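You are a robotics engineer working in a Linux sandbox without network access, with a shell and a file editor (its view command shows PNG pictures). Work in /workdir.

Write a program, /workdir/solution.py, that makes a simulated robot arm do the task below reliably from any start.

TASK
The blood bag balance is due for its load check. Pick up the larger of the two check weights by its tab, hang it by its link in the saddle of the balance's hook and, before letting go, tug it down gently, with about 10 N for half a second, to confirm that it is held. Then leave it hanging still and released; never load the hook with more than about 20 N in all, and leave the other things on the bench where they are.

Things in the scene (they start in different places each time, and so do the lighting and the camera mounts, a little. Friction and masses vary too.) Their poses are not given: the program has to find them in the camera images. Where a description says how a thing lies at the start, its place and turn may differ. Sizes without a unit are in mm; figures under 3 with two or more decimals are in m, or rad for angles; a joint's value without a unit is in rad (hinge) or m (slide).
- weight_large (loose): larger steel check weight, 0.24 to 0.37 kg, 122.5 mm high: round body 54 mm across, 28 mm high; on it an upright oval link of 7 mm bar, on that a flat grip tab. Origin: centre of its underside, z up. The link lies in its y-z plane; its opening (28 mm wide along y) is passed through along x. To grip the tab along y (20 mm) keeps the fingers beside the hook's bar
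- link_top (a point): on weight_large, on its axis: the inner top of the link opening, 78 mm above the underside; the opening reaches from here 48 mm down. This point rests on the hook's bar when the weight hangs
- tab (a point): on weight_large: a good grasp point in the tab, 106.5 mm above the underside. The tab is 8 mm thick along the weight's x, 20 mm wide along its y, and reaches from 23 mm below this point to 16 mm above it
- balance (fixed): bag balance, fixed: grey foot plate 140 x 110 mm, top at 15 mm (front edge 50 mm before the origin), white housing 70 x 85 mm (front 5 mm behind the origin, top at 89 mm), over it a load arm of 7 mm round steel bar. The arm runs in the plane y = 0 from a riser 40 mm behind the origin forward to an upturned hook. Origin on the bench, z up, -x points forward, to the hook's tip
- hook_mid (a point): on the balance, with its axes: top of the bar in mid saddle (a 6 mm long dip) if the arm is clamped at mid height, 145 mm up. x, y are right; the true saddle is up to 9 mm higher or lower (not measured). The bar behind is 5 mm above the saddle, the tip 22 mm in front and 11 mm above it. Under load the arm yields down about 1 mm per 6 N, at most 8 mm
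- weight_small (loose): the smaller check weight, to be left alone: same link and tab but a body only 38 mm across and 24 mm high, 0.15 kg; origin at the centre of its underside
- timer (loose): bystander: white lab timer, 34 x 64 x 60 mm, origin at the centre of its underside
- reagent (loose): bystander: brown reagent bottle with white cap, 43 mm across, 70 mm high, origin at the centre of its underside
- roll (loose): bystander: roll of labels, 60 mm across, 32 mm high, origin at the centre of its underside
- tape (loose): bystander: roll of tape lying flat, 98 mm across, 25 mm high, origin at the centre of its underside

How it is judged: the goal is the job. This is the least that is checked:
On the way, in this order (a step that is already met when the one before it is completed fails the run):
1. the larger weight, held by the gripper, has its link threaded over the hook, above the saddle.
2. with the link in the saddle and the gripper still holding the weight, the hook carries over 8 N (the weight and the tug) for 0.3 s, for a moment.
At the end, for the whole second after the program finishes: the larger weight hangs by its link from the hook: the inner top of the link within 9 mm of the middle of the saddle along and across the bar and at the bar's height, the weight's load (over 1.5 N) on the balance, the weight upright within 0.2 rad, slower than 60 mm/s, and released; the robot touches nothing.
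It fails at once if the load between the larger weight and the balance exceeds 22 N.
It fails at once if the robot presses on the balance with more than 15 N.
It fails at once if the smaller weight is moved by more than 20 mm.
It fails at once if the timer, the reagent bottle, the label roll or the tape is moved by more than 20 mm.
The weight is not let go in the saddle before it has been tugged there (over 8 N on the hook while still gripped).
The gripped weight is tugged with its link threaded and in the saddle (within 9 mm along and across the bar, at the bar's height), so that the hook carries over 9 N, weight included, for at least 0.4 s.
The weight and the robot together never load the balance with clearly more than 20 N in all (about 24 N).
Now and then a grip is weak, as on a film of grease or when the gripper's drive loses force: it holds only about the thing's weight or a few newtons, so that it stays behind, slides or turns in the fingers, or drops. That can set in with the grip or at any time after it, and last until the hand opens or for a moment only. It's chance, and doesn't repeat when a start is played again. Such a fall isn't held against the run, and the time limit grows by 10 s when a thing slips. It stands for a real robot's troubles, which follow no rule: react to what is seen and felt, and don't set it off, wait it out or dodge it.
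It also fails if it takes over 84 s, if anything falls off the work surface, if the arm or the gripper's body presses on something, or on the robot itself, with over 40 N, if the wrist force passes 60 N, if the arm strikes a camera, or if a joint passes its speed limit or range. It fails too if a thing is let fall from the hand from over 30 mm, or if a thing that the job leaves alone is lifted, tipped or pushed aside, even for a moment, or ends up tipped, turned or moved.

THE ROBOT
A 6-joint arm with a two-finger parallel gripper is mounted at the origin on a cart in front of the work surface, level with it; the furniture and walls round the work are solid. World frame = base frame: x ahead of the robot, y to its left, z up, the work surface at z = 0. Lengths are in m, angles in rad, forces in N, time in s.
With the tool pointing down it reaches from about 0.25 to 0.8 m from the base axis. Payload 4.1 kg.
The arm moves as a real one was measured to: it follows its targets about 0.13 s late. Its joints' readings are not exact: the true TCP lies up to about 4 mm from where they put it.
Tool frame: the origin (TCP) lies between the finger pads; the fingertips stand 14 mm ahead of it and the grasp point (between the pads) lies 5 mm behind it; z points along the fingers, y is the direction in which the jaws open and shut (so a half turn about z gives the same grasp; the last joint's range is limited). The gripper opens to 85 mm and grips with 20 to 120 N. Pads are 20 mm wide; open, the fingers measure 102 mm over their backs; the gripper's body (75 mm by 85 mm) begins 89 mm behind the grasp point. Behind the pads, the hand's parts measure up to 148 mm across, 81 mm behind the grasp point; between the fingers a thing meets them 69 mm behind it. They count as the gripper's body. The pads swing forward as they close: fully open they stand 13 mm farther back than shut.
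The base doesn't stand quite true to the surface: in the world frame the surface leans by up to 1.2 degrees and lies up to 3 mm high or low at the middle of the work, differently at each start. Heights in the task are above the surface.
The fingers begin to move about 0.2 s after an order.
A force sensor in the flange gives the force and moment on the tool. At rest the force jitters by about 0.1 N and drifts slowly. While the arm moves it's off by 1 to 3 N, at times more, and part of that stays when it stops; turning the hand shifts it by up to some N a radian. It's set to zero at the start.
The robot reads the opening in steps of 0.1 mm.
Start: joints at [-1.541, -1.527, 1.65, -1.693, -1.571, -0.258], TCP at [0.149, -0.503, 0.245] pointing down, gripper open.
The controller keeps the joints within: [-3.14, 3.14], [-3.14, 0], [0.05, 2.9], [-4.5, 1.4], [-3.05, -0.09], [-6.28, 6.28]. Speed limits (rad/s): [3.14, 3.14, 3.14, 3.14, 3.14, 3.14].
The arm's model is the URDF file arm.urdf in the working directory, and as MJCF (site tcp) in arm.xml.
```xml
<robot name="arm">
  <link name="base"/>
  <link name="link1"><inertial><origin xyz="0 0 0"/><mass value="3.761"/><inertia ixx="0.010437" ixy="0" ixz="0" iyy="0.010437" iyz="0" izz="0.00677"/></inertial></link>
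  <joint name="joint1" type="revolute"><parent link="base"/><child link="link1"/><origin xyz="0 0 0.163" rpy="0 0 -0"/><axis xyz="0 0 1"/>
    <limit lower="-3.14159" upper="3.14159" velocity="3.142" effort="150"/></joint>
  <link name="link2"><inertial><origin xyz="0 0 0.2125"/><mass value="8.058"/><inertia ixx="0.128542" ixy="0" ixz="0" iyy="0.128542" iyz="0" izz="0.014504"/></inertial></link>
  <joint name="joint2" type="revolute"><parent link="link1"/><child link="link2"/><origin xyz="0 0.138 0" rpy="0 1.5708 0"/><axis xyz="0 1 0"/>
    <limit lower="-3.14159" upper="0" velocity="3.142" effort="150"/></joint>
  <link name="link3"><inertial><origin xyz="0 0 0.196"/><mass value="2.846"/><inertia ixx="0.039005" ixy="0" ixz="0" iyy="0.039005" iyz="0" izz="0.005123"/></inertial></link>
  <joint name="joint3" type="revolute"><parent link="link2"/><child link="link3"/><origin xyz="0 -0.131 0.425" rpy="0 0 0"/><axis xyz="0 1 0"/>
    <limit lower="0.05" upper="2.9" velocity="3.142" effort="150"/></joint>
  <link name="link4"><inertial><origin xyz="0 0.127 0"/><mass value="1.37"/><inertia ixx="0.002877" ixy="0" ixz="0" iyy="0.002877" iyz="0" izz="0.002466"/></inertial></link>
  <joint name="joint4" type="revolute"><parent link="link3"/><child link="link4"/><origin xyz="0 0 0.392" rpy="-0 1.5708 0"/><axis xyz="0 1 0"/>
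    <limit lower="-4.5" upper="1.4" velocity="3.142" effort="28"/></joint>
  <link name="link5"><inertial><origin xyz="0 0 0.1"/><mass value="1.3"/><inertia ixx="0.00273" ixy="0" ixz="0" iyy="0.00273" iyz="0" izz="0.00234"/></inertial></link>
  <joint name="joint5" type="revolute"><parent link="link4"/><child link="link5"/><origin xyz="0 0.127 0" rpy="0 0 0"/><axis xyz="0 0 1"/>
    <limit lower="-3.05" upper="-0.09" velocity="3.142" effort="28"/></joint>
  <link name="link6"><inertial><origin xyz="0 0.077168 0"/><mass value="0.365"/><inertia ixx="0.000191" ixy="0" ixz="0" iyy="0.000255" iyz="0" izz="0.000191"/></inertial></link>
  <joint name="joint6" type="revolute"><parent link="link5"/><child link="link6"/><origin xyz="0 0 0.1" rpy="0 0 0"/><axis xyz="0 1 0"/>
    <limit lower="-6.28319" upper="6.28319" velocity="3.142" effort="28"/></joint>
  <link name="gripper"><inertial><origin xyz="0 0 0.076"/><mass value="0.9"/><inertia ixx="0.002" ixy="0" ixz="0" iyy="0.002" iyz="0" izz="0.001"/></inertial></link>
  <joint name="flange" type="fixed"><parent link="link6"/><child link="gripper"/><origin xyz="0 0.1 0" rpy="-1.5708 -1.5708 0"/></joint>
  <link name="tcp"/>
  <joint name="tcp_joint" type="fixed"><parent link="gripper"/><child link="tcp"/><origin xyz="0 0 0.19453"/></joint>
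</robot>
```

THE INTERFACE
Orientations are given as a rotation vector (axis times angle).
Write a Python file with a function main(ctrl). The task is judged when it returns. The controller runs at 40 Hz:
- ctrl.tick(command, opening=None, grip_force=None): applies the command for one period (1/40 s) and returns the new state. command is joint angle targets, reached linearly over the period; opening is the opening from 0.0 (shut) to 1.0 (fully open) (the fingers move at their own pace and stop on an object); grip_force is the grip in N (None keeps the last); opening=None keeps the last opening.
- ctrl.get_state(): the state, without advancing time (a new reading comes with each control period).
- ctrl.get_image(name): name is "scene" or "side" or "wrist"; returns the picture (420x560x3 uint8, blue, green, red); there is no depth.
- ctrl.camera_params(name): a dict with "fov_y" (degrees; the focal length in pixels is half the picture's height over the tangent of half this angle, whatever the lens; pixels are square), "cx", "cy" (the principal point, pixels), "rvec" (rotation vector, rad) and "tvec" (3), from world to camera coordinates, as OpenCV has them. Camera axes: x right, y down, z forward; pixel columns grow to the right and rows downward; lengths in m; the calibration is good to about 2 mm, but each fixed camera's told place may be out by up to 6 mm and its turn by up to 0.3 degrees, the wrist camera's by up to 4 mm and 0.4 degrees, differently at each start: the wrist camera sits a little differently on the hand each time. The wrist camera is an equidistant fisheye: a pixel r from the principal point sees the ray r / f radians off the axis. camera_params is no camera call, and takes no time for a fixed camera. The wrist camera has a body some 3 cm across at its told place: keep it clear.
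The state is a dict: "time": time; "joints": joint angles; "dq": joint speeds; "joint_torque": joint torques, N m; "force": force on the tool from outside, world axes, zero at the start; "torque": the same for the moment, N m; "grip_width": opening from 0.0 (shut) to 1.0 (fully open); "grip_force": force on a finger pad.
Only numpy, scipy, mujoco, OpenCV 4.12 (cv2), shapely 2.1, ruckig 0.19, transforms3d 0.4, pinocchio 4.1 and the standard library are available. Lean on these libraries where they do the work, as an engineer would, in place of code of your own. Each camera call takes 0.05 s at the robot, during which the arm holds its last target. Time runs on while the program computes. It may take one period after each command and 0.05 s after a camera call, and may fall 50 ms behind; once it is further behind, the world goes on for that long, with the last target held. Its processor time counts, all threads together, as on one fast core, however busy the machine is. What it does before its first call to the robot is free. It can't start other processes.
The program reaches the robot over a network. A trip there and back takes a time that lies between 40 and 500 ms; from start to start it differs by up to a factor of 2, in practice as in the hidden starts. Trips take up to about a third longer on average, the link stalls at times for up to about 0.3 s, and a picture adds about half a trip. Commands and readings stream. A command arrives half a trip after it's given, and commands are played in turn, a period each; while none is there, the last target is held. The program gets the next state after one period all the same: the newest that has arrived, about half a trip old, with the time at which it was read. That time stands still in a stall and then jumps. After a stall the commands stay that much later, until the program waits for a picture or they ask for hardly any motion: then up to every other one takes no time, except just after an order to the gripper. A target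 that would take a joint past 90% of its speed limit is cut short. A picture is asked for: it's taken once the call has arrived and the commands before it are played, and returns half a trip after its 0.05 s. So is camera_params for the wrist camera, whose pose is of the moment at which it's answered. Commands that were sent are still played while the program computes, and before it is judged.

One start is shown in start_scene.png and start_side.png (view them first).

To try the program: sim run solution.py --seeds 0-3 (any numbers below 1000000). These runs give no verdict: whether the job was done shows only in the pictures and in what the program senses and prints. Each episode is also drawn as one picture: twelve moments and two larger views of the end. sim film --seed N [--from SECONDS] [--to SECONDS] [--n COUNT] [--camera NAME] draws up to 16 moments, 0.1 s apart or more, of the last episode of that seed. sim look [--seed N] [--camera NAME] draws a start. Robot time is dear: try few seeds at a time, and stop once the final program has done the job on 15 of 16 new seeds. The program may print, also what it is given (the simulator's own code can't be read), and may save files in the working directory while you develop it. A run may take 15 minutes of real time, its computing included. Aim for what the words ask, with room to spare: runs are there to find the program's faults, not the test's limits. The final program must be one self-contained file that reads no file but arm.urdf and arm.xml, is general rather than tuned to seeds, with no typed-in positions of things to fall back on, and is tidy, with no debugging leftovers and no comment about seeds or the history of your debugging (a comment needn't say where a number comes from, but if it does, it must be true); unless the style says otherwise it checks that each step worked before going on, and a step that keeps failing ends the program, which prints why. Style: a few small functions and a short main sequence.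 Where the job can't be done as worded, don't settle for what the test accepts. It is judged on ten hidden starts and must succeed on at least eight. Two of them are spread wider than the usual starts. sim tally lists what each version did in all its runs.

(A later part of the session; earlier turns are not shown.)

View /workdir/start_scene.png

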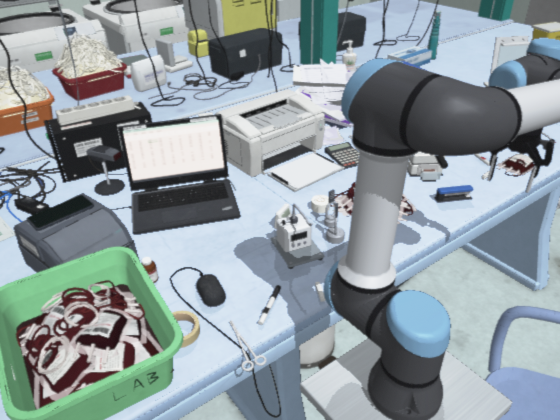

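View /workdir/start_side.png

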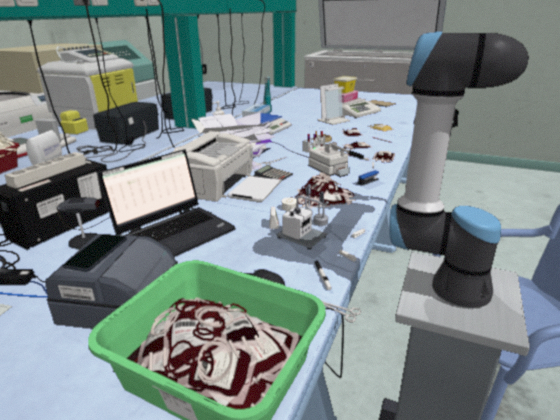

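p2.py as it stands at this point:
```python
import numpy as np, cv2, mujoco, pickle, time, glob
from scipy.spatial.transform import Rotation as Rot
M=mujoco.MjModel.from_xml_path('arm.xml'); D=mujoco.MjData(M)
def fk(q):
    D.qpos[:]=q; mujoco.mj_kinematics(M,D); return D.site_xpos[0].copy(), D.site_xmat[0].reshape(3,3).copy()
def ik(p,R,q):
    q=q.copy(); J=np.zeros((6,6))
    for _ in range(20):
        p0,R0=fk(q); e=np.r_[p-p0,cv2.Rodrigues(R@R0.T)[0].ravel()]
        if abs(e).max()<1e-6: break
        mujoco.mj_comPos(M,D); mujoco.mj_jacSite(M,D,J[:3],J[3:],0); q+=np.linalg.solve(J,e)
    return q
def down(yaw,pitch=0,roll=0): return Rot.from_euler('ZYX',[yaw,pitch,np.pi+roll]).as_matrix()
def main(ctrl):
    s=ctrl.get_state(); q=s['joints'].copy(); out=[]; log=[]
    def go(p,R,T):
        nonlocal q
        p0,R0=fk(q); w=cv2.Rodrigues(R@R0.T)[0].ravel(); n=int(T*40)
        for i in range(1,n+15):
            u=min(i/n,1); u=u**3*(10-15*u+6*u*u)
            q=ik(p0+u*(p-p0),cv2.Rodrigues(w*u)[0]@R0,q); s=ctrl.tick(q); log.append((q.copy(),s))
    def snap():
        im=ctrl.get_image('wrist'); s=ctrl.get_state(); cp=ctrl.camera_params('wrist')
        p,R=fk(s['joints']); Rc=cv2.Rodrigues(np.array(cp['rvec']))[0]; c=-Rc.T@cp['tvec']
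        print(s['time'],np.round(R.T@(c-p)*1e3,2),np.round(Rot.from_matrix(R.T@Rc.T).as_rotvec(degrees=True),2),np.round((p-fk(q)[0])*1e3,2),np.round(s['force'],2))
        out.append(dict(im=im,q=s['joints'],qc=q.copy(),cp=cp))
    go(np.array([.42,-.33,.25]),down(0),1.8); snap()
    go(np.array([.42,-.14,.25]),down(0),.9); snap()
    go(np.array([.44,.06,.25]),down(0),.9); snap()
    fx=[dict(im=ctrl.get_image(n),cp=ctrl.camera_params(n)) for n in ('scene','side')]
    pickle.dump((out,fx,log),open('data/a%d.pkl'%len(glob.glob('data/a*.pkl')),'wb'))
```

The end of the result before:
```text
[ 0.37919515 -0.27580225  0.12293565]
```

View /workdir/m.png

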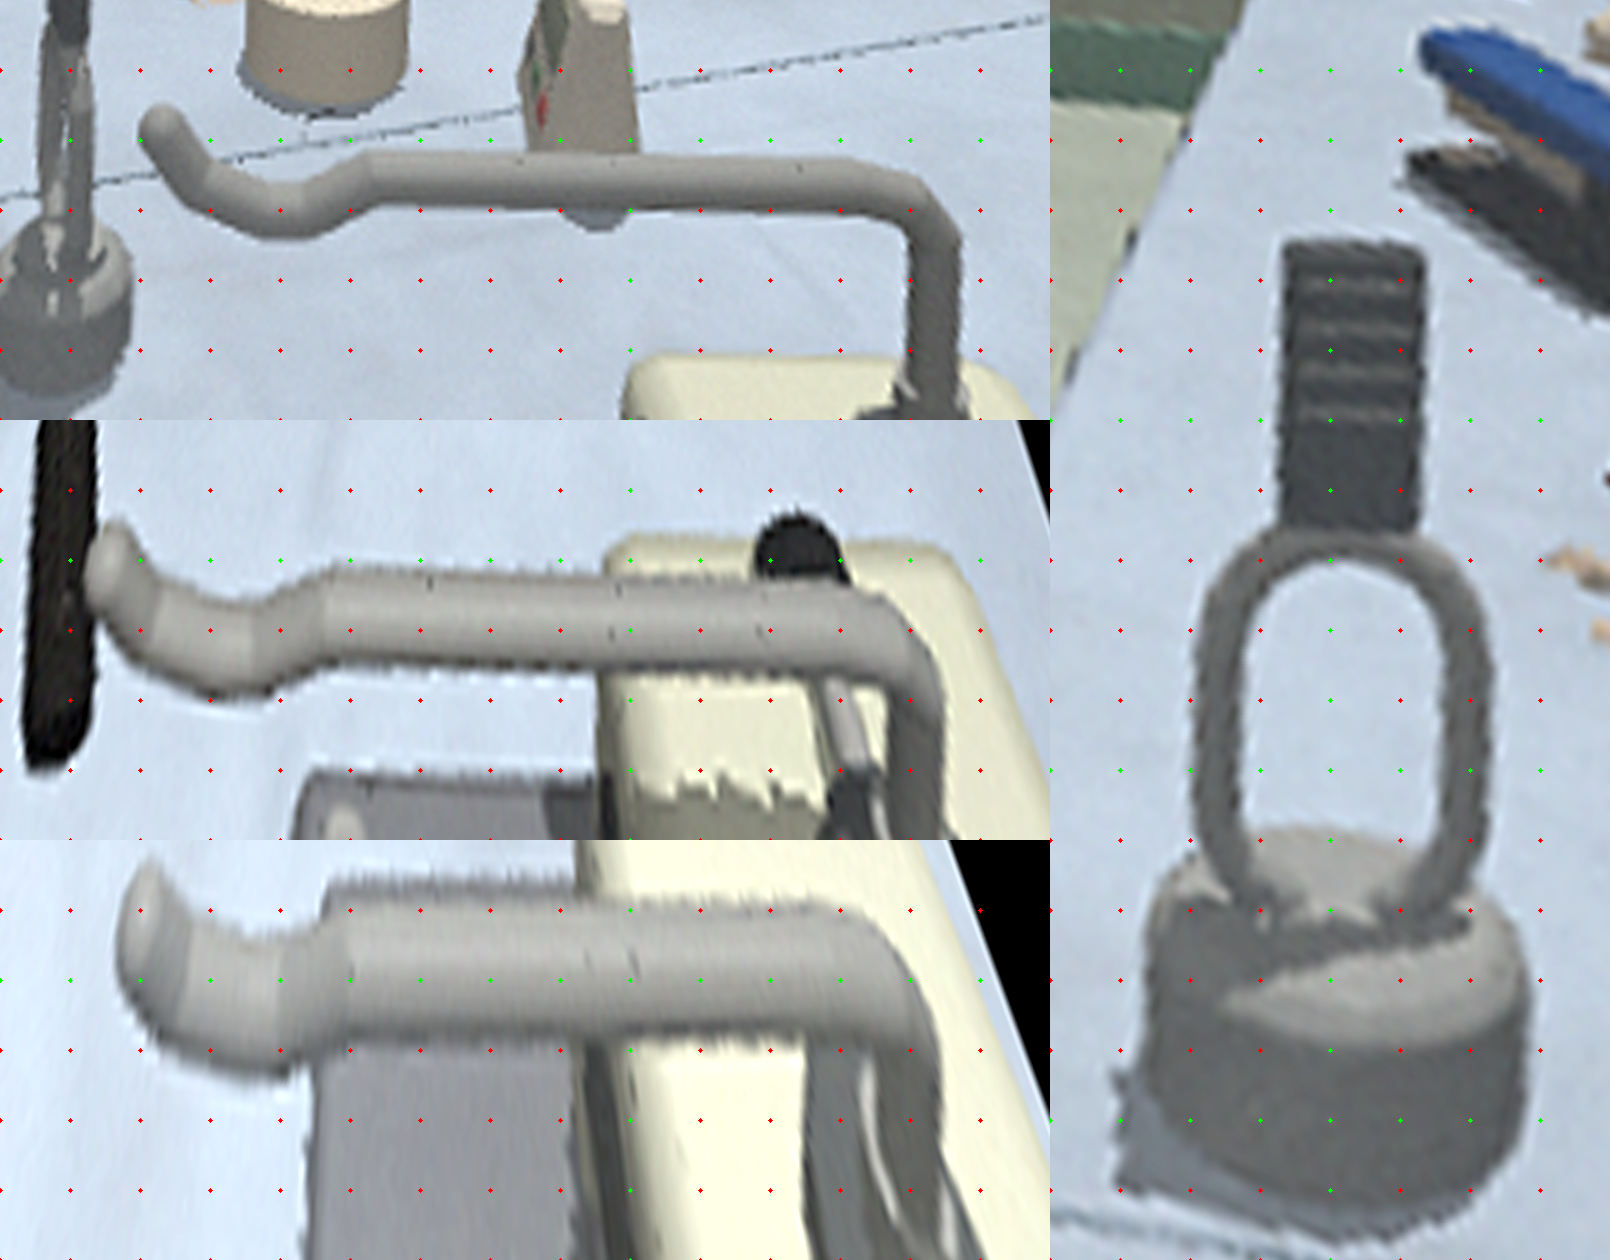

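```bash
cd /workdir; cat > vis.py <<'E'
from dataclasses import dataclass
import cv2
import numpy as np
from scipy.ndimage import maximum_filter
from scipy.optimize import differential_evolution
from scipy.spatial.transform import Rotation

cv2.setNumThreads(1)
MM = 1e-3
X, Y, Z = np.eye(3)

# ---- Shapes ----
def rotation(rotvec):
    return cv2.Rodrigues(np.asarray(rotvec, float))[0]


def unit(v):
    return v / (np.linalg.norm(v, axis=-1, keepdims=True) + 1e-12)


@dataclass
class Pose:
    p: np.ndarray
    R: np.ndarray

    def at(self, local):
        return self.p + np.asarray(local) @ self.R.T

    def moved(self, shift, turn=(0, 0, 0)):
        """This pose shifted and turned in its own axes."""
        return Pose(self.at(shift), self.R @ rotation(turn))

    @property
    def yaw(self):
        return np.arctan2(self.R[1, 0], self.R[0, 0])


def upright(p, yaw):
    return Pose(np.array(p, float), rotation(yaw * Z))


def contour(points, tangents, radius=0.0, faces=(0 * Z, 0 * Z)):
    """Outline samples in mm, a row each: point, tangent, normals of the two faces that meet there, and
    for a round bar the signed radius by which its outline stands off the point."""
    n = len(points)
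    columns = [np.broadcast_to(c, (n, 3)) for c in (points * MM, tangents, *faces)]
    return np.column_stack(columns + [np.full(n, radius * MM)])


def line(a, b, step, **kwargs):
    a, b = np.array(a, float), np.array(b, float)
    n = max(1, round(np.linalg.norm(b - a) / step))
    return contour(a + np.outer((np.arange(n) + 0.5) / n, b - a), unit(b - a), **kwargs)


def bar(path, radius, step):
    return np.vstack([line(a, b, step, radius=r) for a, b in zip(path, path[1:]) for r in (radius, -radius)])


def box(low, high, step):
    """The top and upright edges of a box."""
    (x0, y0, z0), (x1, y1, z1) = low, high
    corners, sides = [(x0, y0), (x1, y0), (x1, y1), (x0, y1)], [-Y, X, Y, -X]
    edges = []
    for i, corner in enumerate(corners):
        edges.append(line((*corners[i - 1], z1), (*corner, z1), step, faces=(sides[i - 1], Z)))
        edges.append(line((*corner, z0), (*corner, z1), step, faces=(sides[i - 1], sides[i])))
    return np.vstack(edges)


def drum(radius, height):
    angles = np.linspace(0, 2 * np.pi, 32, endpoint=False)
    out = np.outer(np.cos(angles), X) + np.outer(np.sin(angles), Y)
    rims = [contour(out * (radius - 0.7) + z * Z, np.cross(Z, out), faces=(out, cap))
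            for z, cap in ((0.7, -Z), (height - 0.7, Z))]
    return np.vstack(rims + [bar([2 * Z, (height - 2) * Z], radius, 6)])


def weight_shape(radius, height):
    arc = [(0, 17.5 * np.cos(a), height + 36 + 17.5 * np.sin(a)) for a in np.linspace(0, np.pi, 9)]
    link = [(0, 14, height + 5), (0, 17.5, height + 16), *arc, (0, -17.5, height + 16), (0, -14, height + 5)]
    tab = box((-3.8, -9.8, height + 57), (3.8, 9.8, height + 94.3), 3.5)
    return np.vstack([drum(radius, height), bar(link[:5], 3.5, 4), bar(link[-5:], 3.5, 4), tab])


def hook_shape():
    """The load arm, with its origin on top of the bar in mid saddle."""
    path = np.array([(-18.5, 0, 11.3), (-11.5, 0, 3.5), (-3, 0, 0), (3, 0, 0), (12, 0, 5), (81, 0, 5), (91, 0, 3),
                     (95, 0, -3), (95, 0, -22)]) - 3.5 * Z
    around = [(0, np.cos(a), 0) - np.sin(a) * unit(np.array([1, 0, 0.1])) for a in np.linspace(0.2, np.pi - 0.2, 14)]
    tip = contour(path[0] + 3.5 * np.array(around), np.cross(Z, around))
    return np.vstack([tip, bar(path[:5], 3.5, 1.5), bar(path[4:], 3.5, 4)])


LARGE, SMALL = (27, 28), (19, 24)
WEIGHT = weight_shape(*LARGE)
HOOK = hook_shape()
PLATE = box((-49.5, -54.5, 8), (89.5, 54.5, 14.5), 6)
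HOUSING = box((6.5, -41, 80), (73.5, 41, 87.5), 5)
HOOK_MID = np.array([-55, 0, 145]) * MM


# ---- Vision ----
FINGERS_ROW = 238
CELL = 2.5 * MM
BENCH = np.stack(np.meshgrid(np.arange(0.22, 0.82, CELL), np.arange(-0.58, 0.32, CELL), indexing="ij"), -1)


def edge_field(colour):
    """Edge strength (0 to 1) along the doubled edge angle, so that it is blind to the sign of the contrast."""
    gx, gy = (cv2.Sobel(colour, cv2.CV_32F, *d, scale=1 / 8) for d in ((1, 0), (0, 1)))
    xx, yy, xy = (cv2.transform(g, np.ones((1, 3))) for g in (gx * gx, gy * gy, gx * gy))
    strength = np.sqrt(xx + yy) + 1e-6
    return np.dstack([xx - yy, 2 * xy]) / (strength * (strength + 0.12))[..., None]


def doubled(normal):
    return np.stack([normal[..., 0] ** 2 - normal[..., 1] ** 2, 2 * normal[..., 0] * normal[..., 1]], -1)


def sample(image, pixels):
    return cv2.remap(image, pixels.astype(np.float32), None, cv2.INTER_LINEAR)


class View:
    """A wrist picture with the camera's pose; rows from last_row on are taken up by the hand."""

    def __init__(self, image, camera, lens, last_row=FINGERS_ROW):
        self.image = image
        self.camera, self.last_row, self.width = camera, last_row, image.shape[1]
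        self.focal = image.shape[0] / 2 / np.tan(np.radians(lens["fov_y"]) / 2)
        self.centre = np.array([lens["cx"], lens["cy"]])
        brightness_and_tints = np.array([[1 / 3, 1 / 3, 1 / 3], [2, 0, -2], [-1, 2, -1]])
        log = np.log(image.astype(np.float32) + 15)
        self.colour = cv2.GaussianBlur(cv2.transform(log, brightness_and_tints), (0, 0), 0.7)
        self.edges = edge_field(self.colour)

    def project(self, points):
        c = (points - self.camera.p) @ self.camera.R
        r = np.hypot(c[..., 0], c[..., 1]) + 1e-12
        return self.centre + c[..., :2] * (self.focal * np.arctan2(r, c[..., 2]) / r)[..., None]

    def sees(self, pixels):
        u, v = pixels[..., 0], pixels[..., 1]
        return (u > 3) & (u < self.width - 4) & (v > 3) & (v < self.last_row)

    def outline(self, shape, pose):
        """The shape's visible outline: points in its own axes, their pixels and their normals in the picture."""
        points, tangents, face_a, face_b, radius = np.split(shape, [3, 6, 9, 12], axis=1)
        to_camera = (self.camera.p - pose.p) @ pose.R - points
        facing = np.maximum((face_a * to_camera).sum(1), (face_b * to_camera).sum(1)) >= 0
        points = points + radius * unit(np.cross(tangents, to_camera))
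        pixels = self.project(pose.at(points))
        along = unit(self.project(pose.at(points + MM * tangents)) - pixels)
        keep = facing & self.sees(pixels)
        return points[keep], pixels[keep], along[keep, ::-1] * (1, -1)


def match(views, shape, pose):
    """Mean edge strength under the shape's outline."""
    strengths = [np.zeros(len(shape) // 4)]
    for view in views:
        _, pixels, normals = view.outline(shape, pose)
        if len(pixels):
            strengths.append((sample(view.edges, pixels[None])[0] * doubled(normals)).sum(1))
    return np.concatenate(strengths).mean()


def fit(views, shape, pose, reach, turn, rounds=2):
    """The pose within reach (mm) and turn (rad) per axis whose outline best lies on the pictures' edges."""
    span = np.r_[np.array(reach) * MM, turn] + 1e-6
    offsets = np.arange(-24, 24.01, 0.25)
    for _ in range(rounds):
        profiles, slopes = [], []
        for view in views:
            points, pixels, normals = view.outline(shape, pose)
            if len(points):
                across = sample(view.edges, pixels[:, None] + offsets[:, None] * normals[:, None])
                profiles.append((across @ doubled(normals)[..., None].astype(np.float32))[..., 0])
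                nudged = np.array([pose.moved(d[:3], d[3:]).at(points) for d in 1e-4 * np.eye(6)])
                slopes.append(((view.project(nudged) - pixels) * normals).sum(2).T / 1e-4)
        if not profiles:
            break
        profiles, slopes = np.vstack(profiles), (4 * np.vstack(slopes)).astype(np.float32)
        rows = np.arange(len(profiles))[:, None] * len(offsets)

        def cost(steps):
            columns = np.clip(slopes @ steps.astype(np.float32) + len(offsets) / 2, 0, len(offsets) - 1)
            return -profiles.take(rows + columns.astype(int)).mean(0)

        step = differential_evolution(cost, np.c_[-span, span], maxiter=30, popsize=12, tol=0.002, polish=False,
                                      vectorized=True, updating="deferred", rng=0, x0=np.zeros(6)).x
        pose, span = pose.moved(step[:3], step[3:]), span / 4
    return pose, match(views, shape, pose)


def plan_views(views, height):
    """Each picture laid out on the bench grid at that height, and where it has something to show."""
    points = np.dstack([BENCH, np.full(BENCH.shape[:2], height * MM)])
    pixels = [view.project(points) for view in views]
    return [(sample(view.colour, p), view.sees(p)) for view, p in zip(views, pixels)]


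def plan_edges(views, height):
    plans = plan_views(views, height)
    total = sum(edge_field(colour) * seen[..., None] for colour, seen in plans)
    count = np.maximum(sum(seen for _, seen in plans), 1.5)
    return cv2.GaussianBlur((total / count[..., None]).astype(np.float32), (0, 0), 1)


def plan_match(field, shape, yaw):
    """How well the shape's top edges match at each cell of the bench grid."""
    top = shape[shape[:, 11] == 1]
    R = rotation(yaw * Z)
    cells = np.round(top[:, :3] @ R.T / CELL).astype(int)
    normals = np.cross(top[:, 3:6] @ R.T, Z)[:, 1::-1]
    half = np.abs(cells[:, :2]).max()
    kernel = np.zeros((2 * half + 1, 2 * half + 1, 2), np.float32)
    np.add.at(kernel, (cells[:, 0] + half, cells[:, 1] + half), doubled(normals) / len(top))
    return sum(cv2.filter2D(field[..., i], -1, kernel[..., i]) for i in (0, 1))


def find_balance(views):
    fields = [(plan_edges(views, 14.5), PLATE), (plan_edges(views, 87.5), HOUSING)]
    yaws = np.radians(np.arange(-60, 61, 6))
    scores = np.array([sum(plan_match(field, shape, yaw) for field, shape in fields) for yaw in yaws])
    k, i, j = np.unravel_index(scores.argmax(), scores.shape)
    return fit(views, np.vstack([PLATE, HOUSING]), upright([*BENCH[i, j], 0], yaws[k]), (6, 6, 10), (.02, .02, .08))


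def tab_darkness(views):
    """How much darker than the bench each cell is at tab height, in the picture that shows it lightest."""
    plans = plan_views(views, 105)
    dark = [np.where(seen, np.median(colour[..., 0][seen]) - colour[..., 0], 1) for colour, seen in plans]
    seen_twice = sum(seen for _, seen in plans) >= 2
    return cv2.dilate(np.clip(np.min(dark, 0) * seen_twice, 0, 0.5).astype(np.float32), np.ones((3, 3)))


def fit_weight(views, size, guess, reach):
    """Body first, which is round; then the turn of link and tab; then the whole."""
    shape = weight_shape(*size)
    body, _ = fit(views, drum(*size), guess, reach, (0, 0, 0), rounds=1)
    turns = [body.moved(0 * Z, yaw * Z) for yaw in np.arange(0, np.pi, np.pi / 12)]
    best = max(turns, key=lambda pose: match(views, shape, pose))
    return fit(views, shape, best, (3, 3, 5), (.02, .02, .3))


def find_weight(views, size):
    score = plan_match(plan_edges(views, size[1]), drum(*size), 0) + 0.4 * tab_darkness(views)
    peaks = np.argwhere(score == maximum_filter(score, 15))
    peaks = peaks[np.argsort(-score[tuple(peaks.T)])[:3]]
    fits = [fit_weight(views, size, upright([*BENCH[i, j], 0], 0), (6, 6, 10)) for i, j in peaks]
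    print('   ',[(np.round(BENCH[i,j],3).tolist(),round(float(score[i,j]),2),round(f[1],2)) for (i,j),f in zip(peaks,fits)])
    return max(fits, key=lambda found: found[1])
E
cat > tv.py <<'E'
import pickle,glob,time,sys
from vis import *
def mk(v,**k):
    cp=v['cp'];R=rotation(cp['rvec']);return View(v['im'],Pose(-R.T@cp['tvec'],R.T),cp,**k)
def draw(v,items,s=2):
    im=cv2.resize(v.image,None,fx=s,fy=s,interpolation=cv2.INTER_CUBIC)
    for sh,po in items:
        for u in v.outline(sh,po)[1]: cv2.circle(im,tuple(np.round((u+.5)*s-.5).astype(int)),1,(0,0,255),-1)
    return im
def pr(n,f): print(n,np.round(f[0].p*1e3,1),round(np.degrees(f[0].yaw),1),np.round(f[0].R[:2,2],3),round(f[1],2),'t',round(time.process_time()-t0,2))
if __name__=='__main__':
  rows=[]
  for f in sorted(glob.glob('data/a*.pkl')):
    o=pickle.load(open(f,'rb'))[0][:3];t0=time.process_time();V=[mk(v) for v in o];print(f)
    b=find_balance(V);pr('bal',b)
    h=fit(V,HOOK,b[0].moved(HOOK_MID),(4,4,13),(0,.02,.03));pr('hook',h);print('   rel',np.round((h[0].p-b[0].p)@b[0].R*1e3,1))
    L=find_weight(V,LARGE);pr('L',L);S=find_weight(V,SMALL);pr('S',S)
    rows.append(np.hstack([draw(v,[(PLATE,b[0]),(HOUSING,b[0]),(HOOK,h[0]),(WEIGHT,L[0]),(weight_shape(*SMALL),S[0])])[:540] for v in V[1:]]))
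  cv2.imwrite('m.png',np.vstack(rows[:4]));cv2.imwrite('m2.png',np.vstack(rows[4:]))
E
OMP_NUM_THREADS=1 python tv.py
```

View /workdir/m.png

```text
data/a0.pkl
bal [516.9  -0.7   2.5] 17.6 [-0.012 -0.024] 0.31 t 2.15
hook [466.  -17.5 145. ] 17.3 [-0.003 -0.021] 0.39 t 2.22
   rel [-50.9   2.1 143.5]
    [([0.6, -0.36], 0.48, np.float64(0.09)), ([0.475, 0.177], 0.46, np.float64(0.02)), ([0.575, -0.445], 0.41, np.float64(0.07))]
L [ 604.4 -361.5   -4.5] 156.1 [0.013 0.014] 0.09 t 2.73
    [([0.463, -0.178], 0.44, np.float64(0.2)), ([0.465, 0.177], 0.4, np.float64(0.02)), ([0.605, -0.37], 0.38, np.float64(0.05))]
S [ 459.6 -178.3   -9.2] -4.9 [-0.008  0.024] 0.2 t 3.23
data/a1.pkl
bal [606.5  58.5  -2.1] -15.1 [-0.005 -0.006] 0.37 t 2.25
hook [553.2  68.5 139.9] -13.2 [ 0.004 -0.008] 0.44 t 2.32
   rel [-53.7  -3.1 142.2]
    [([0.598, -0.363], 0.5, np.float64(0.14)), ([0.4, -0.315], 0.49, np.float64(0.34)), ([0.575, -0.44], 0.45, np.float64(0.12))]
L [ 395.7 -320.9   -4.8] 1.5 [-0.007 -0.018] 0.34 t 2.83
    [([0.448, -0.205], 0.46, np.float64(0.32)), ([0.495, -0.445], 0.45, np.float64(0.15)), ([0.58, -0.448], 0.44, np.float64(0.07))]
S [ 444.8 -206.5    0.5] 144.2 [-0.007 -0.019] 0.32 t 3.32
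data/a2.pkl
bal [501.7 -29.7  -0.8] 6.9 [-0.021 -0.019] 0.32 t 2.37
hook [444.1 -38.7 138.6] 6.9 [-0.032 -0.021] 0.4 t 2.49
   rel [-55.    0.4 140.7]
    [([0.485, -0.21], 0.58, np.float64(0.3)), ([0.578, -0.438], 0.47, np.float64(0.13)), ([0.6, -0.363], 0.44, np.float64(0.13))]
L [ 487.  -206.7   -1.7] 93.2 [-0.019 -0.016] 0.3 t 3.19
    [([0.573, -0.445], 0.44, np.float64(0.05)), ([0.415, -0.15], 0.44, np.float64(0.23)), ([0.483, -0.198], 0.42, np.float64(0.13))]
S [ 413.7 -147.9   -5.2] 55.5 [ 0.01 -0.02] 0.23 t 3.67
data/a3.pkl
bal [6.224e+02 7.980e+01 5.000e-01] -14.1 [ 0.02  -0.009] 0.33 t 2.19
hook [572.1  93.4 139.6] -13.5 [ 0.006 -0.005] 0.37 t 2.26
   rel [-55.1   1.5 137.9]
    [([0.573, -0.233], 0.51, np.float64(0.32)), ([0.603, -0.36], 0.49, np.float64(0.11)), ([0.585, -0.438], 0.46, np.float64(0.08))]
L [ 576.8 -235.7   -3.4] 129.3 [ 0.015 -0.02 ] 0.32 t 2.76
    [([0.47, -0.198], 0.45, np.float64(0.27)), ([0.578, -0.445], 0.41, np.float64(0.06)), ([0.473, 0.185], 0.4, np.float64(-0.02))]
S [ 466.2 -197.9    2.4] 12.5 [-0.007 -0.002] 0.27 t 3.27
data/a4.pkl
bal [500.  -41.2  -5.9] -15.1 [0.005 0.013] 0.34 t 2.29
hook [447.5 -24.8 133.7] -15.6 [-0.003  0.015] 0.42 t 2.36
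   rel [-55.2   0.3 139.6]
    [([0.598, -0.365], 0.52, np.float64(0.12)), ([0.533, -0.235], 0.51, np.float64(0.26)), ([0.578, -0.44], 0.44, np.float64(0.12))]
L [ 535.7 -235.6   -3.4] -5.0 [-0.006 -0.007] 0.26 t 2.87
    [([0.463, -0.31], 0.43, np.float64(0.25)), ([0.565, -0.445], 0.42, np.float64(0.05)), ([0.46, -0.435], 0.42, np.float64(0.11))]
S [ 463.1 -309.7    2.1] 161.9 [-0.01   0.024] 0.25 t 3.32
data/a5.pkl
bal [584.5  12.    1.1] -11.3 [-0.    -0.019] 0.33 t 2.19
hook [533.9  20.2 149.6] -11.2 [-0.008 -0.018] 0.38 t 2.28
   rel [-51.7   0.9 148.4]
    [([0.6, -0.358], 0.5, np.float64(0.14)), ([0.59, 0.18], 0.47, np.float64(0.11)), ([0.58, -0.433], 0.45, np.float64(0.09))]
L [ 603.6 -361.6   -5.8] 24.4 [-0.012  0.013] 0.14 t 2.76
    [([0.583, -0.443], 0.44, np.float64(0.06)), ([0.6, 0.18], 0.44, np.float64(0.1)), ([0.49, -0.18], 0.43, np.float64(0.22))]
S [ 490.3 -180.7    2.7] 170.2 [-0.004 -0.014] 0.22 t 3.2
data/a6.pkl
bal [ 5.26e+02 -8.83e+01 -4.00e-01] 11.4 [-0. -0.] 0.3 t 2.09
hook [ 471.5 -101.3  142. ] 12.8 [0.002 0.   ] 0.34 t 2.17
   rel [-56.   -2.1 142.4]
    [([0.605, -0.365], 0.5, np.float64(0.14)), ([0.38, -0.26], 0.5, np.float64(0.29)), ([0.585, -0.443], 0.45, np.float64(0.11))]
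L [ 376.3 -259.4    2.7] 1.7 [ 0.004 -0.007] 0.29 t 2.65
    [([0.44, -0.315], 0.44, np.float64(0.26)), ([0.578, -0.448], 0.41, np.float64(0.04)), ([0.465, -0.438], 0.4, np.float64(0.1))]
S [ 439.3 -319.    -3.1] 150.1 [0.007 0.008] 0.26 t 3.11
```

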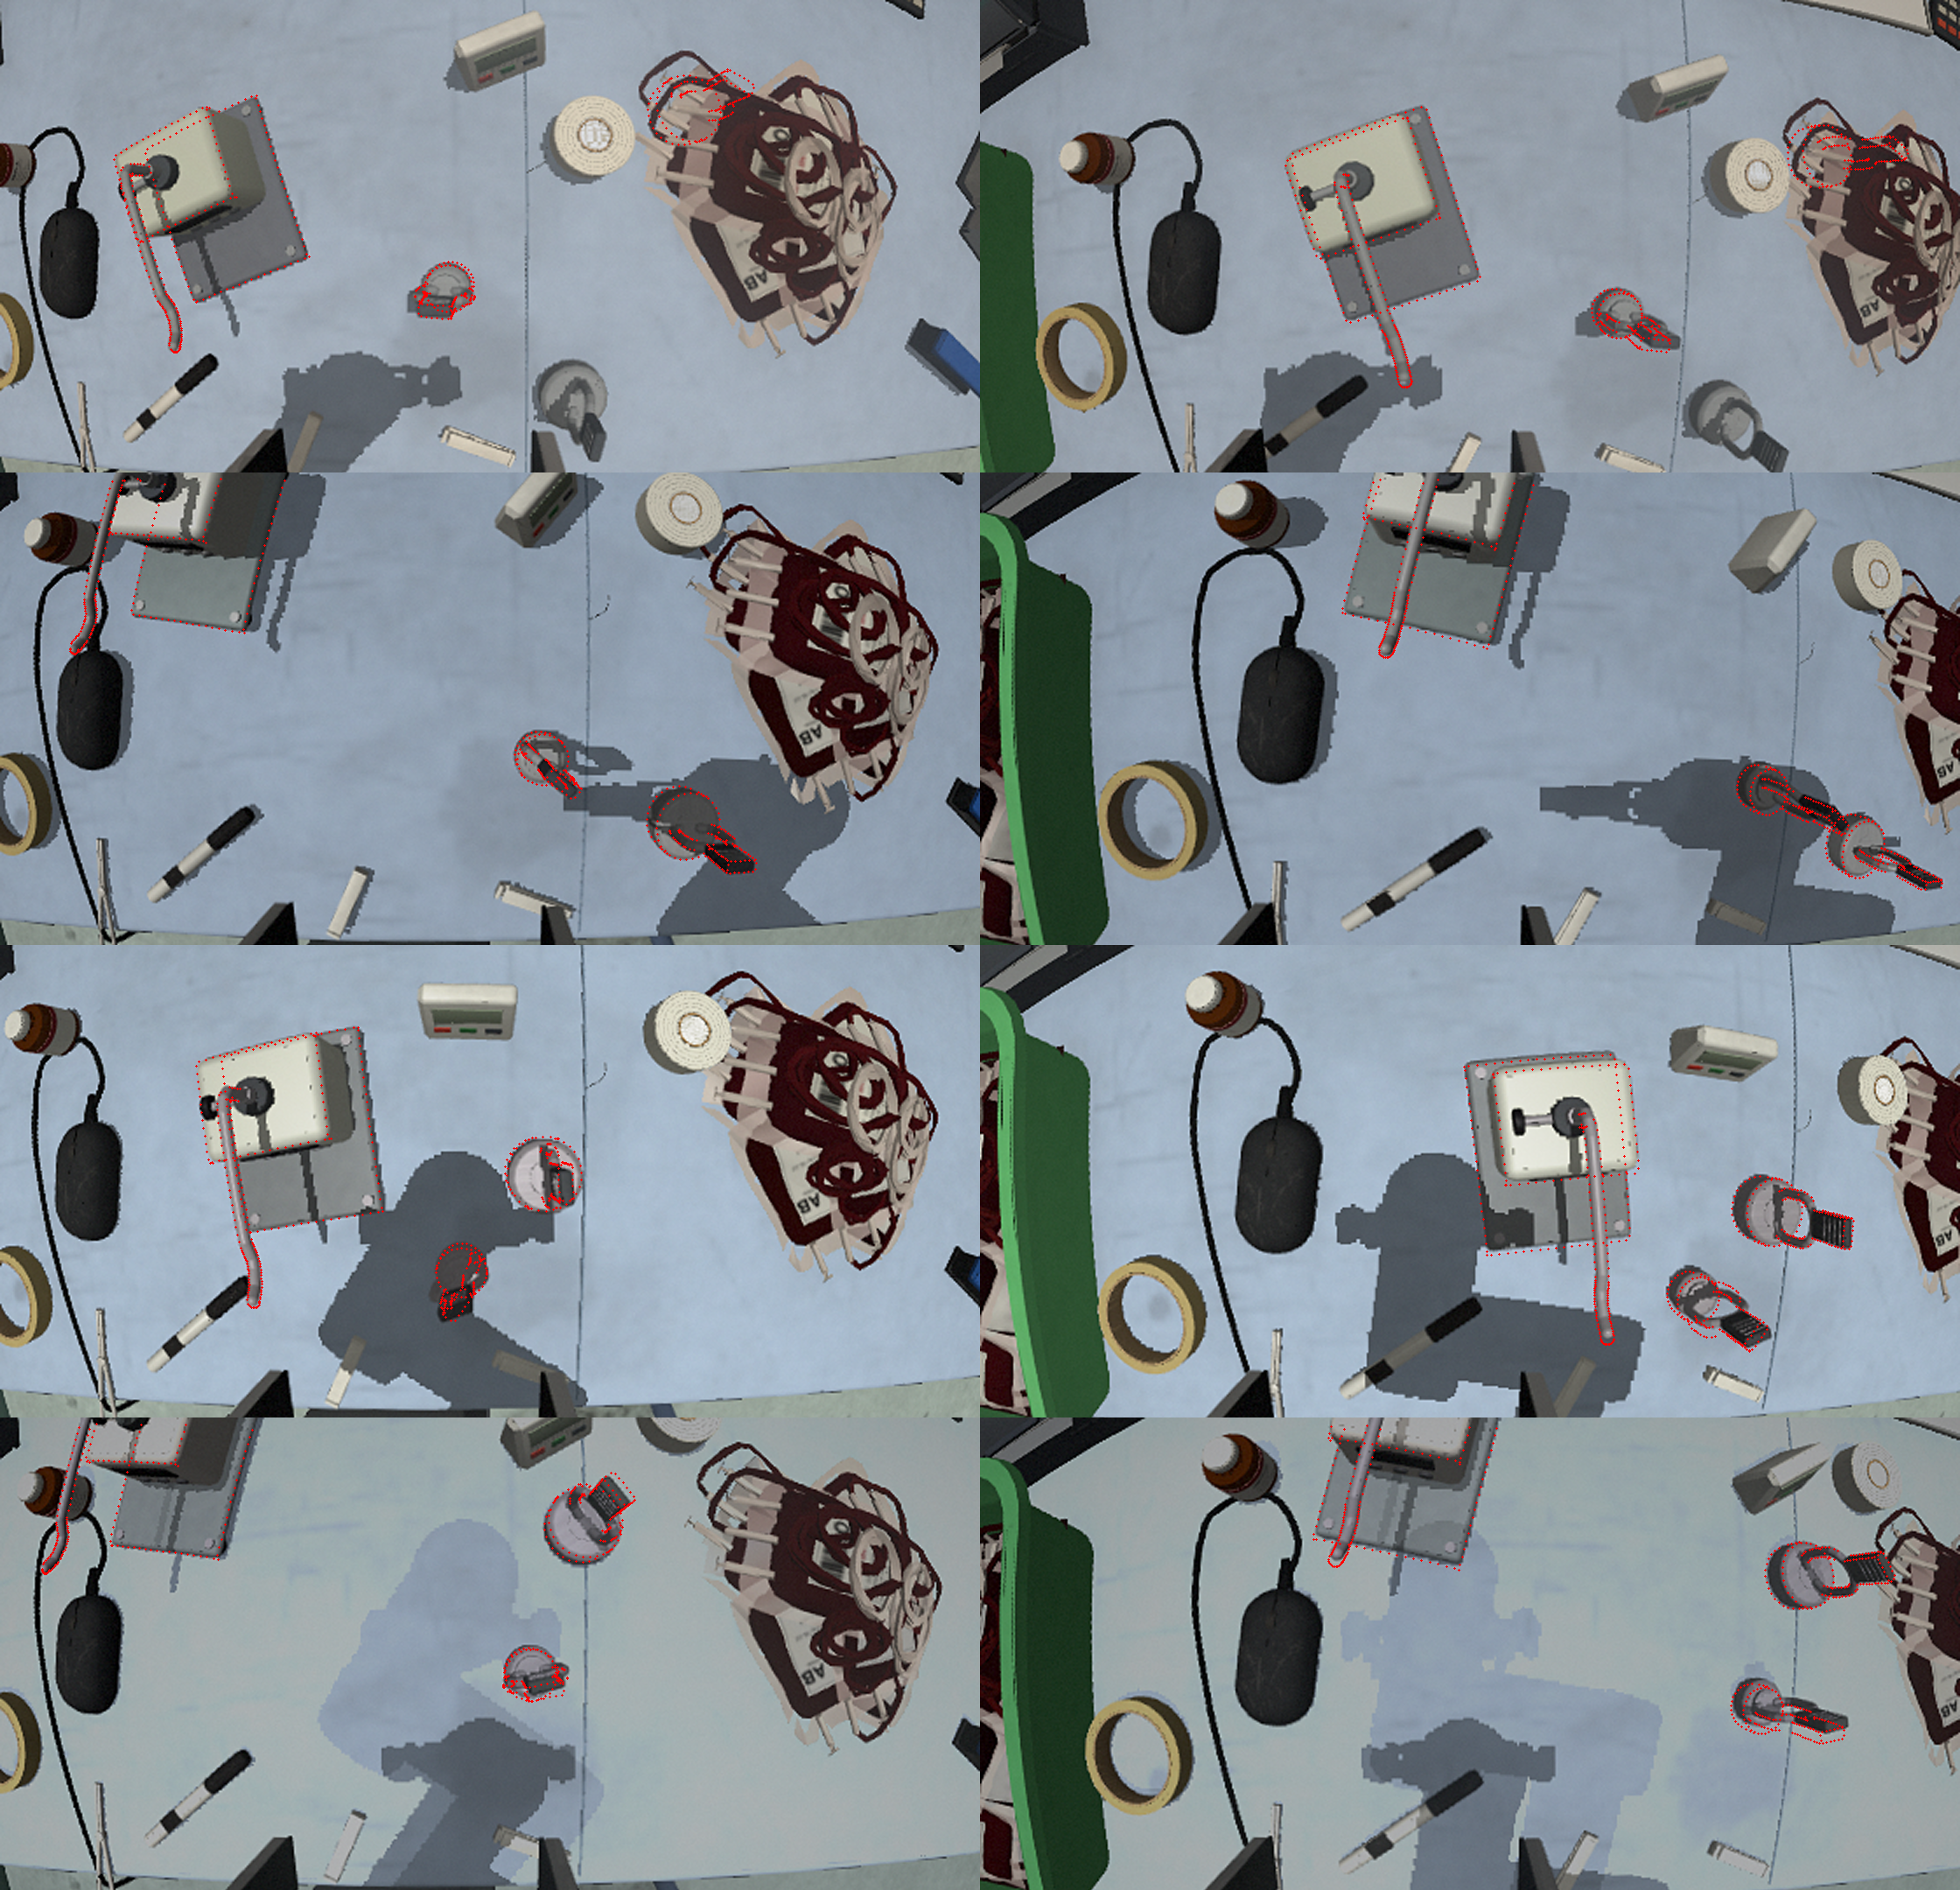

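```bash
cd /workdir; python - <<'E'
s=open('vis.py').read()
i=s.index("def plan_edges")
s=s[:i]+'''def plan_edges(plans):
    """The spectrum of the edges on which the laid-out pictures agree."""
    total = sum(edge_field(colour) * seen[..., None] for colour, seen in plans)
    count = np.maximum(sum(seen for _, seen in plans), 1.5)
    field = cv2.GaussianBlur((total / count[..., None]).astype(np.float32), (0, 0), 1)
    return fft2(field[..., 0] + 1j * field[..., 1])


def plan_match(spectrum, shape, yaw):
    """How well the shape's top edges match at each cell of the bench grid."""
    top, R = shape[shape[:, 11] == 1], rotation(yaw * Z)
    cells = np.round(top[:, :3] @ R.T / CELL).astype(int)
    normals = np.cross(top[:, 3:6] @ R.T, Z)
    template = np.zeros_like(spectrum)
    np.add.at(template, (cells[:, 0], cells[:, 1]), (normals[:, 1] + 1j * normals[:, 0]) ** 2 / len(top))
    return ifft2(spectrum * fft2(template).conj()).real


def find_balance(views):
    parts = [(plan_edges(plan_views(views, height)), shape) for height, shape in ((14.5, PLATE), (87.5, HOUSING))]
    yaws = np.radians(np.arange(-72, 73, 6))
    scores = np.array([sum(plan_match(*part, yaw) for part in parts) for yaw in yaws])
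    k, i, j = np.unravel_index(scores.argmax(), scores.shape)
    return fit(views, np.vstack([PLATE, HOUSING]), upright([*BENCH[i, j], 0], yaws[k]), (6, 6, 10), (.02, .02, .08))


def unlike_bench(plans):
    """Per picture and cell: brightness and tints less the bench's; NaN where the cell is not seen."""
    return np.array([np.where(seen[..., None], colour - np.median(colour[seen][::20], axis=0), np.nan)
                     for colour, seen in plans])


def weight_likeness(views, size):
    """Per bench cell: a round rim of the right size, no strong colour, and something dark at tab height."""
    body = plan_views(views, size[1])
    rim = plan_match(plan_edges(body), drum(*size), 0)
    tint = np.nan_to_num(np.fmin.reduce(np.abs(unlike_bench(body)[..., 1])), nan=2)
    dark = np.nan_to_num(np.fmin.reduce(-unlike_bench(plan_views(views, 105))[..., 0]))
    tab = cv2.dilate(np.clip(dark, 0, 0.4), np.ones((3, 3)))
    return rim + 0.4 * tab - np.maximum(cv2.blur(tint, (21, 21)) - 0.5, 0)


def fit_weight(views, size, guess, reach):
    """Body first, which is round; then the turn of link and tab; then the whole."""
    shape = weight_shape(*size)
    body, _ = fit(views, drum(*size), guess, reach, (0, 0, 0), rounds=1)
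    turns = [body.moved(0 * Z, yaw * Z) for yaw in np.arange(0, np.pi, np.pi / 12)]
    best = max(turns, key=lambda pose: match(views, shape, pose))
    return fit(views, shape, best, (4, 4, 6), (.02, .02, .3))


def find_weight(views, size):
    score = weight_likeness(views, size)
    peaks = np.argwhere(score == maximum_filter(score, 15))
    peaks = peaks[np.argsort(-score[tuple(peaks.T)])[:3]]
    fits = [fit_weight(views, size, upright([*BENCH[i, j], 0], 0), (6, 6, 10)) for i, j in peaks]
    print('   ',[(np.round(BENCH[i,j],3).tolist(),round(float(score[i,j]),2),round(float(f[1]),2)) for (i,j),f in zip(peaks,fits)])
    return max(fits, key=lambda found: found[1])
'''
s=s.replace("from scipy.ndimage","from scipy.fft import fft2, ifft2\nfrom scipy.ndimage")
open('vis.py','w').write(s)
E
OMP_NUM_THREADS=1 python tv.py
```

```text
data/a0.pkl
bal [516.9  -0.7   2.5] 17.6 [-0.012 -0.024] 0.31 t 0.53
hook [466.  -17.5 145. ] 17.3 [-0.003 -0.021] 0.39 t 0.66
   rel [-50.9   2.1 143.5]
    [([0.425, 0.287], 0.52, 0.1), ([0.593, 0.177], 0.48, 0.1), ([0.375, -0.275], 0.45, 0.29)]
L [ 375.6 -275.3    5.2] 80.0 [ 0.002 -0.011] 0.29 t 1.25
    [([0.413, 0.287], 0.42, 0.12), ([0.463, -0.178], 0.4, 0.2), ([0.6, 0.177], 0.39, 0.1)]
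S [ 459.6 -178.3   -9. ] -5.3 [-0.004  0.023] 0.2 t 1.92
data/a1.pkl
bal [606.5  58.5  -2.1] -15.1 [-0.005 -0.006] 0.37 t 0.54
hook [553.2  68.5 139.9] -13.2 [ 0.004 -0.008] 0.44 t 0.65
   rel [-53.7  -3.1 142.2]
    [([0.42, 0.272], 0.51, 0.12), ([0.4, -0.315], 0.45, 0.34), ([0.593, 0.182], 0.44, 0.06)]
L [ 395.6 -320.9   -4.9] 1.9 [-0.004 -0.016] 0.34 t 1.15
    [([0.448, -0.205], 0.42, 0.32), ([0.405, 0.282], 0.41, 0.11), ([0.435, 0.282], 0.4, 0.08)]
S [ 445.1 -206.    -1.1] 144.7 [-0.007 -0.026] 0.32 t 1.67
data/a2.pkl
bal [501.7 -29.7  -0.8] 6.9 [-0.021 -0.019] 0.32 t 0.54
hook [444.1 -38.7 138.6] 6.9 [-0.032 -0.021] 0.4 t 0.62
   rel [-55.    0.4 140.7]
    [([0.485, -0.21], 0.54, 0.3), ([0.398, 0.282], 0.54, 0.14), ([0.53, -0.0], 0.35, 0.09)]
L [ 486.5 -207.3   -2.3] 93.1 [-0.016 -0.011] 0.3 t 1.18
    [([0.39, 0.282], 0.42, 0.07), ([0.483, -0.223], 0.4, 0.1), ([0.415, -0.15], 0.4, 0.23)]
S [ 414.3 -148.1   -5.3] 56.0 [ 0.003 -0.019] 0.23 t 1.71
data/a3.pkl
bal [6.224e+02 7.980e+01 5.000e-01] -14.1 [ 0.02  -0.009] 0.33 t 0.64
hook [572.1  93.4 139.6] -13.5 [ 0.006 -0.005] 0.37 t 0.7
   rel [-55.1   1.5 137.9]
    [([0.573, -0.233], 0.47, 0.32), ([0.423, 0.292], 0.46, 0.12), ([0.603, -0.36], 0.45, 0.11)]
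L [ 577.  -235.4   -3. ] 130.1 [ 0.011 -0.022] 0.32 t 1.22
    [([0.413, 0.292], 0.42, 0.1), ([0.47, -0.198], 0.41, 0.26), ([0.578, -0.445], 0.37, 0.06)]
S [ 465.5 -196.7   -4.8] 12.5 [ 0.004 -0.016] 0.26 t 1.81
data/a4.pkl
bal [500.  -41.2  -5.9] -15.1 [0.005 0.013] 0.34 t 0.42
hook [447.5 -24.8 133.7] -15.6 [-0.003  0.015] 0.42 t 0.52
   rel [-55.2   0.3 139.6]
    [([0.393, 0.255], 0.47, 0.09), ([0.533, -0.235], 0.47, 0.31), ([0.6, -0.365], 0.43, 0.13)]
L [ 533.7 -235.2   -1.7] -14.9 [-0.022  0.016] 0.31 t 1.17
    [([0.463, -0.31], 0.39, 0.25), ([0.395, 0.257], 0.38, 0.06), ([0.533, -0.248], 0.37, 0.19)]
S [ 463.8 -308.6    3. ] 166.2 [-0.012  0.017] 0.25 t 1.85
data/a5.pkl
bal [584.5  12.    1.1] -11.3 [-0.    -0.019] 0.33 t 0.59
hook [533.9  20.2 149.6] -11.2 [-0.008 -0.018] 0.38 t 0.68
   rel [-51.7   0.9 148.4]
    [([0.6, -0.355], 0.44, 0.14), ([0.59, 0.18], 0.43, 0.15), ([0.39, 0.265], 0.4, 0.1)]
L [590.8 186.6   5.7] 167.7 [-0.023  0.008] 0.15 t 1.18
    [([0.6, 0.18], 0.4, 0.1), ([0.49, -0.18], 0.39, 0.22), ([0.47, 0.19], 0.34, 0.01)]
S [ 490.4 -180.6    3.2] 170.3 [-0.008 -0.016] 0.22 t 1.65
data/a6.pkl
bal [ 5.26e+02 -8.83e+01 -4.00e-01] 11.4 [-0. -0.] 0.3 t 0.74
hook [ 471.5 -101.3  142. ] 12.8 [0.002 0.   ] 0.34 t 0.88
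   rel [-56.   -2.1 142.4]
    [([0.425, 0.287], 0.49, 0.12), ([0.605, -0.365], 0.46, 0.14), ([0.38, -0.26], 0.46, 0.29)]
L [ 376.6 -259.4    2.7] 2.6 [ 0.002 -0.008] 0.29 t 1.45
    [([0.415, 0.287], 0.41, 0.12), ([0.44, -0.315], 0.4, 0.25), ([0.665, 0.247], 0.4, 0.18)]
S [ 439.2 -319.6   -3.5] 151.8 [0.007 0.012] 0.25 t 1.95
```

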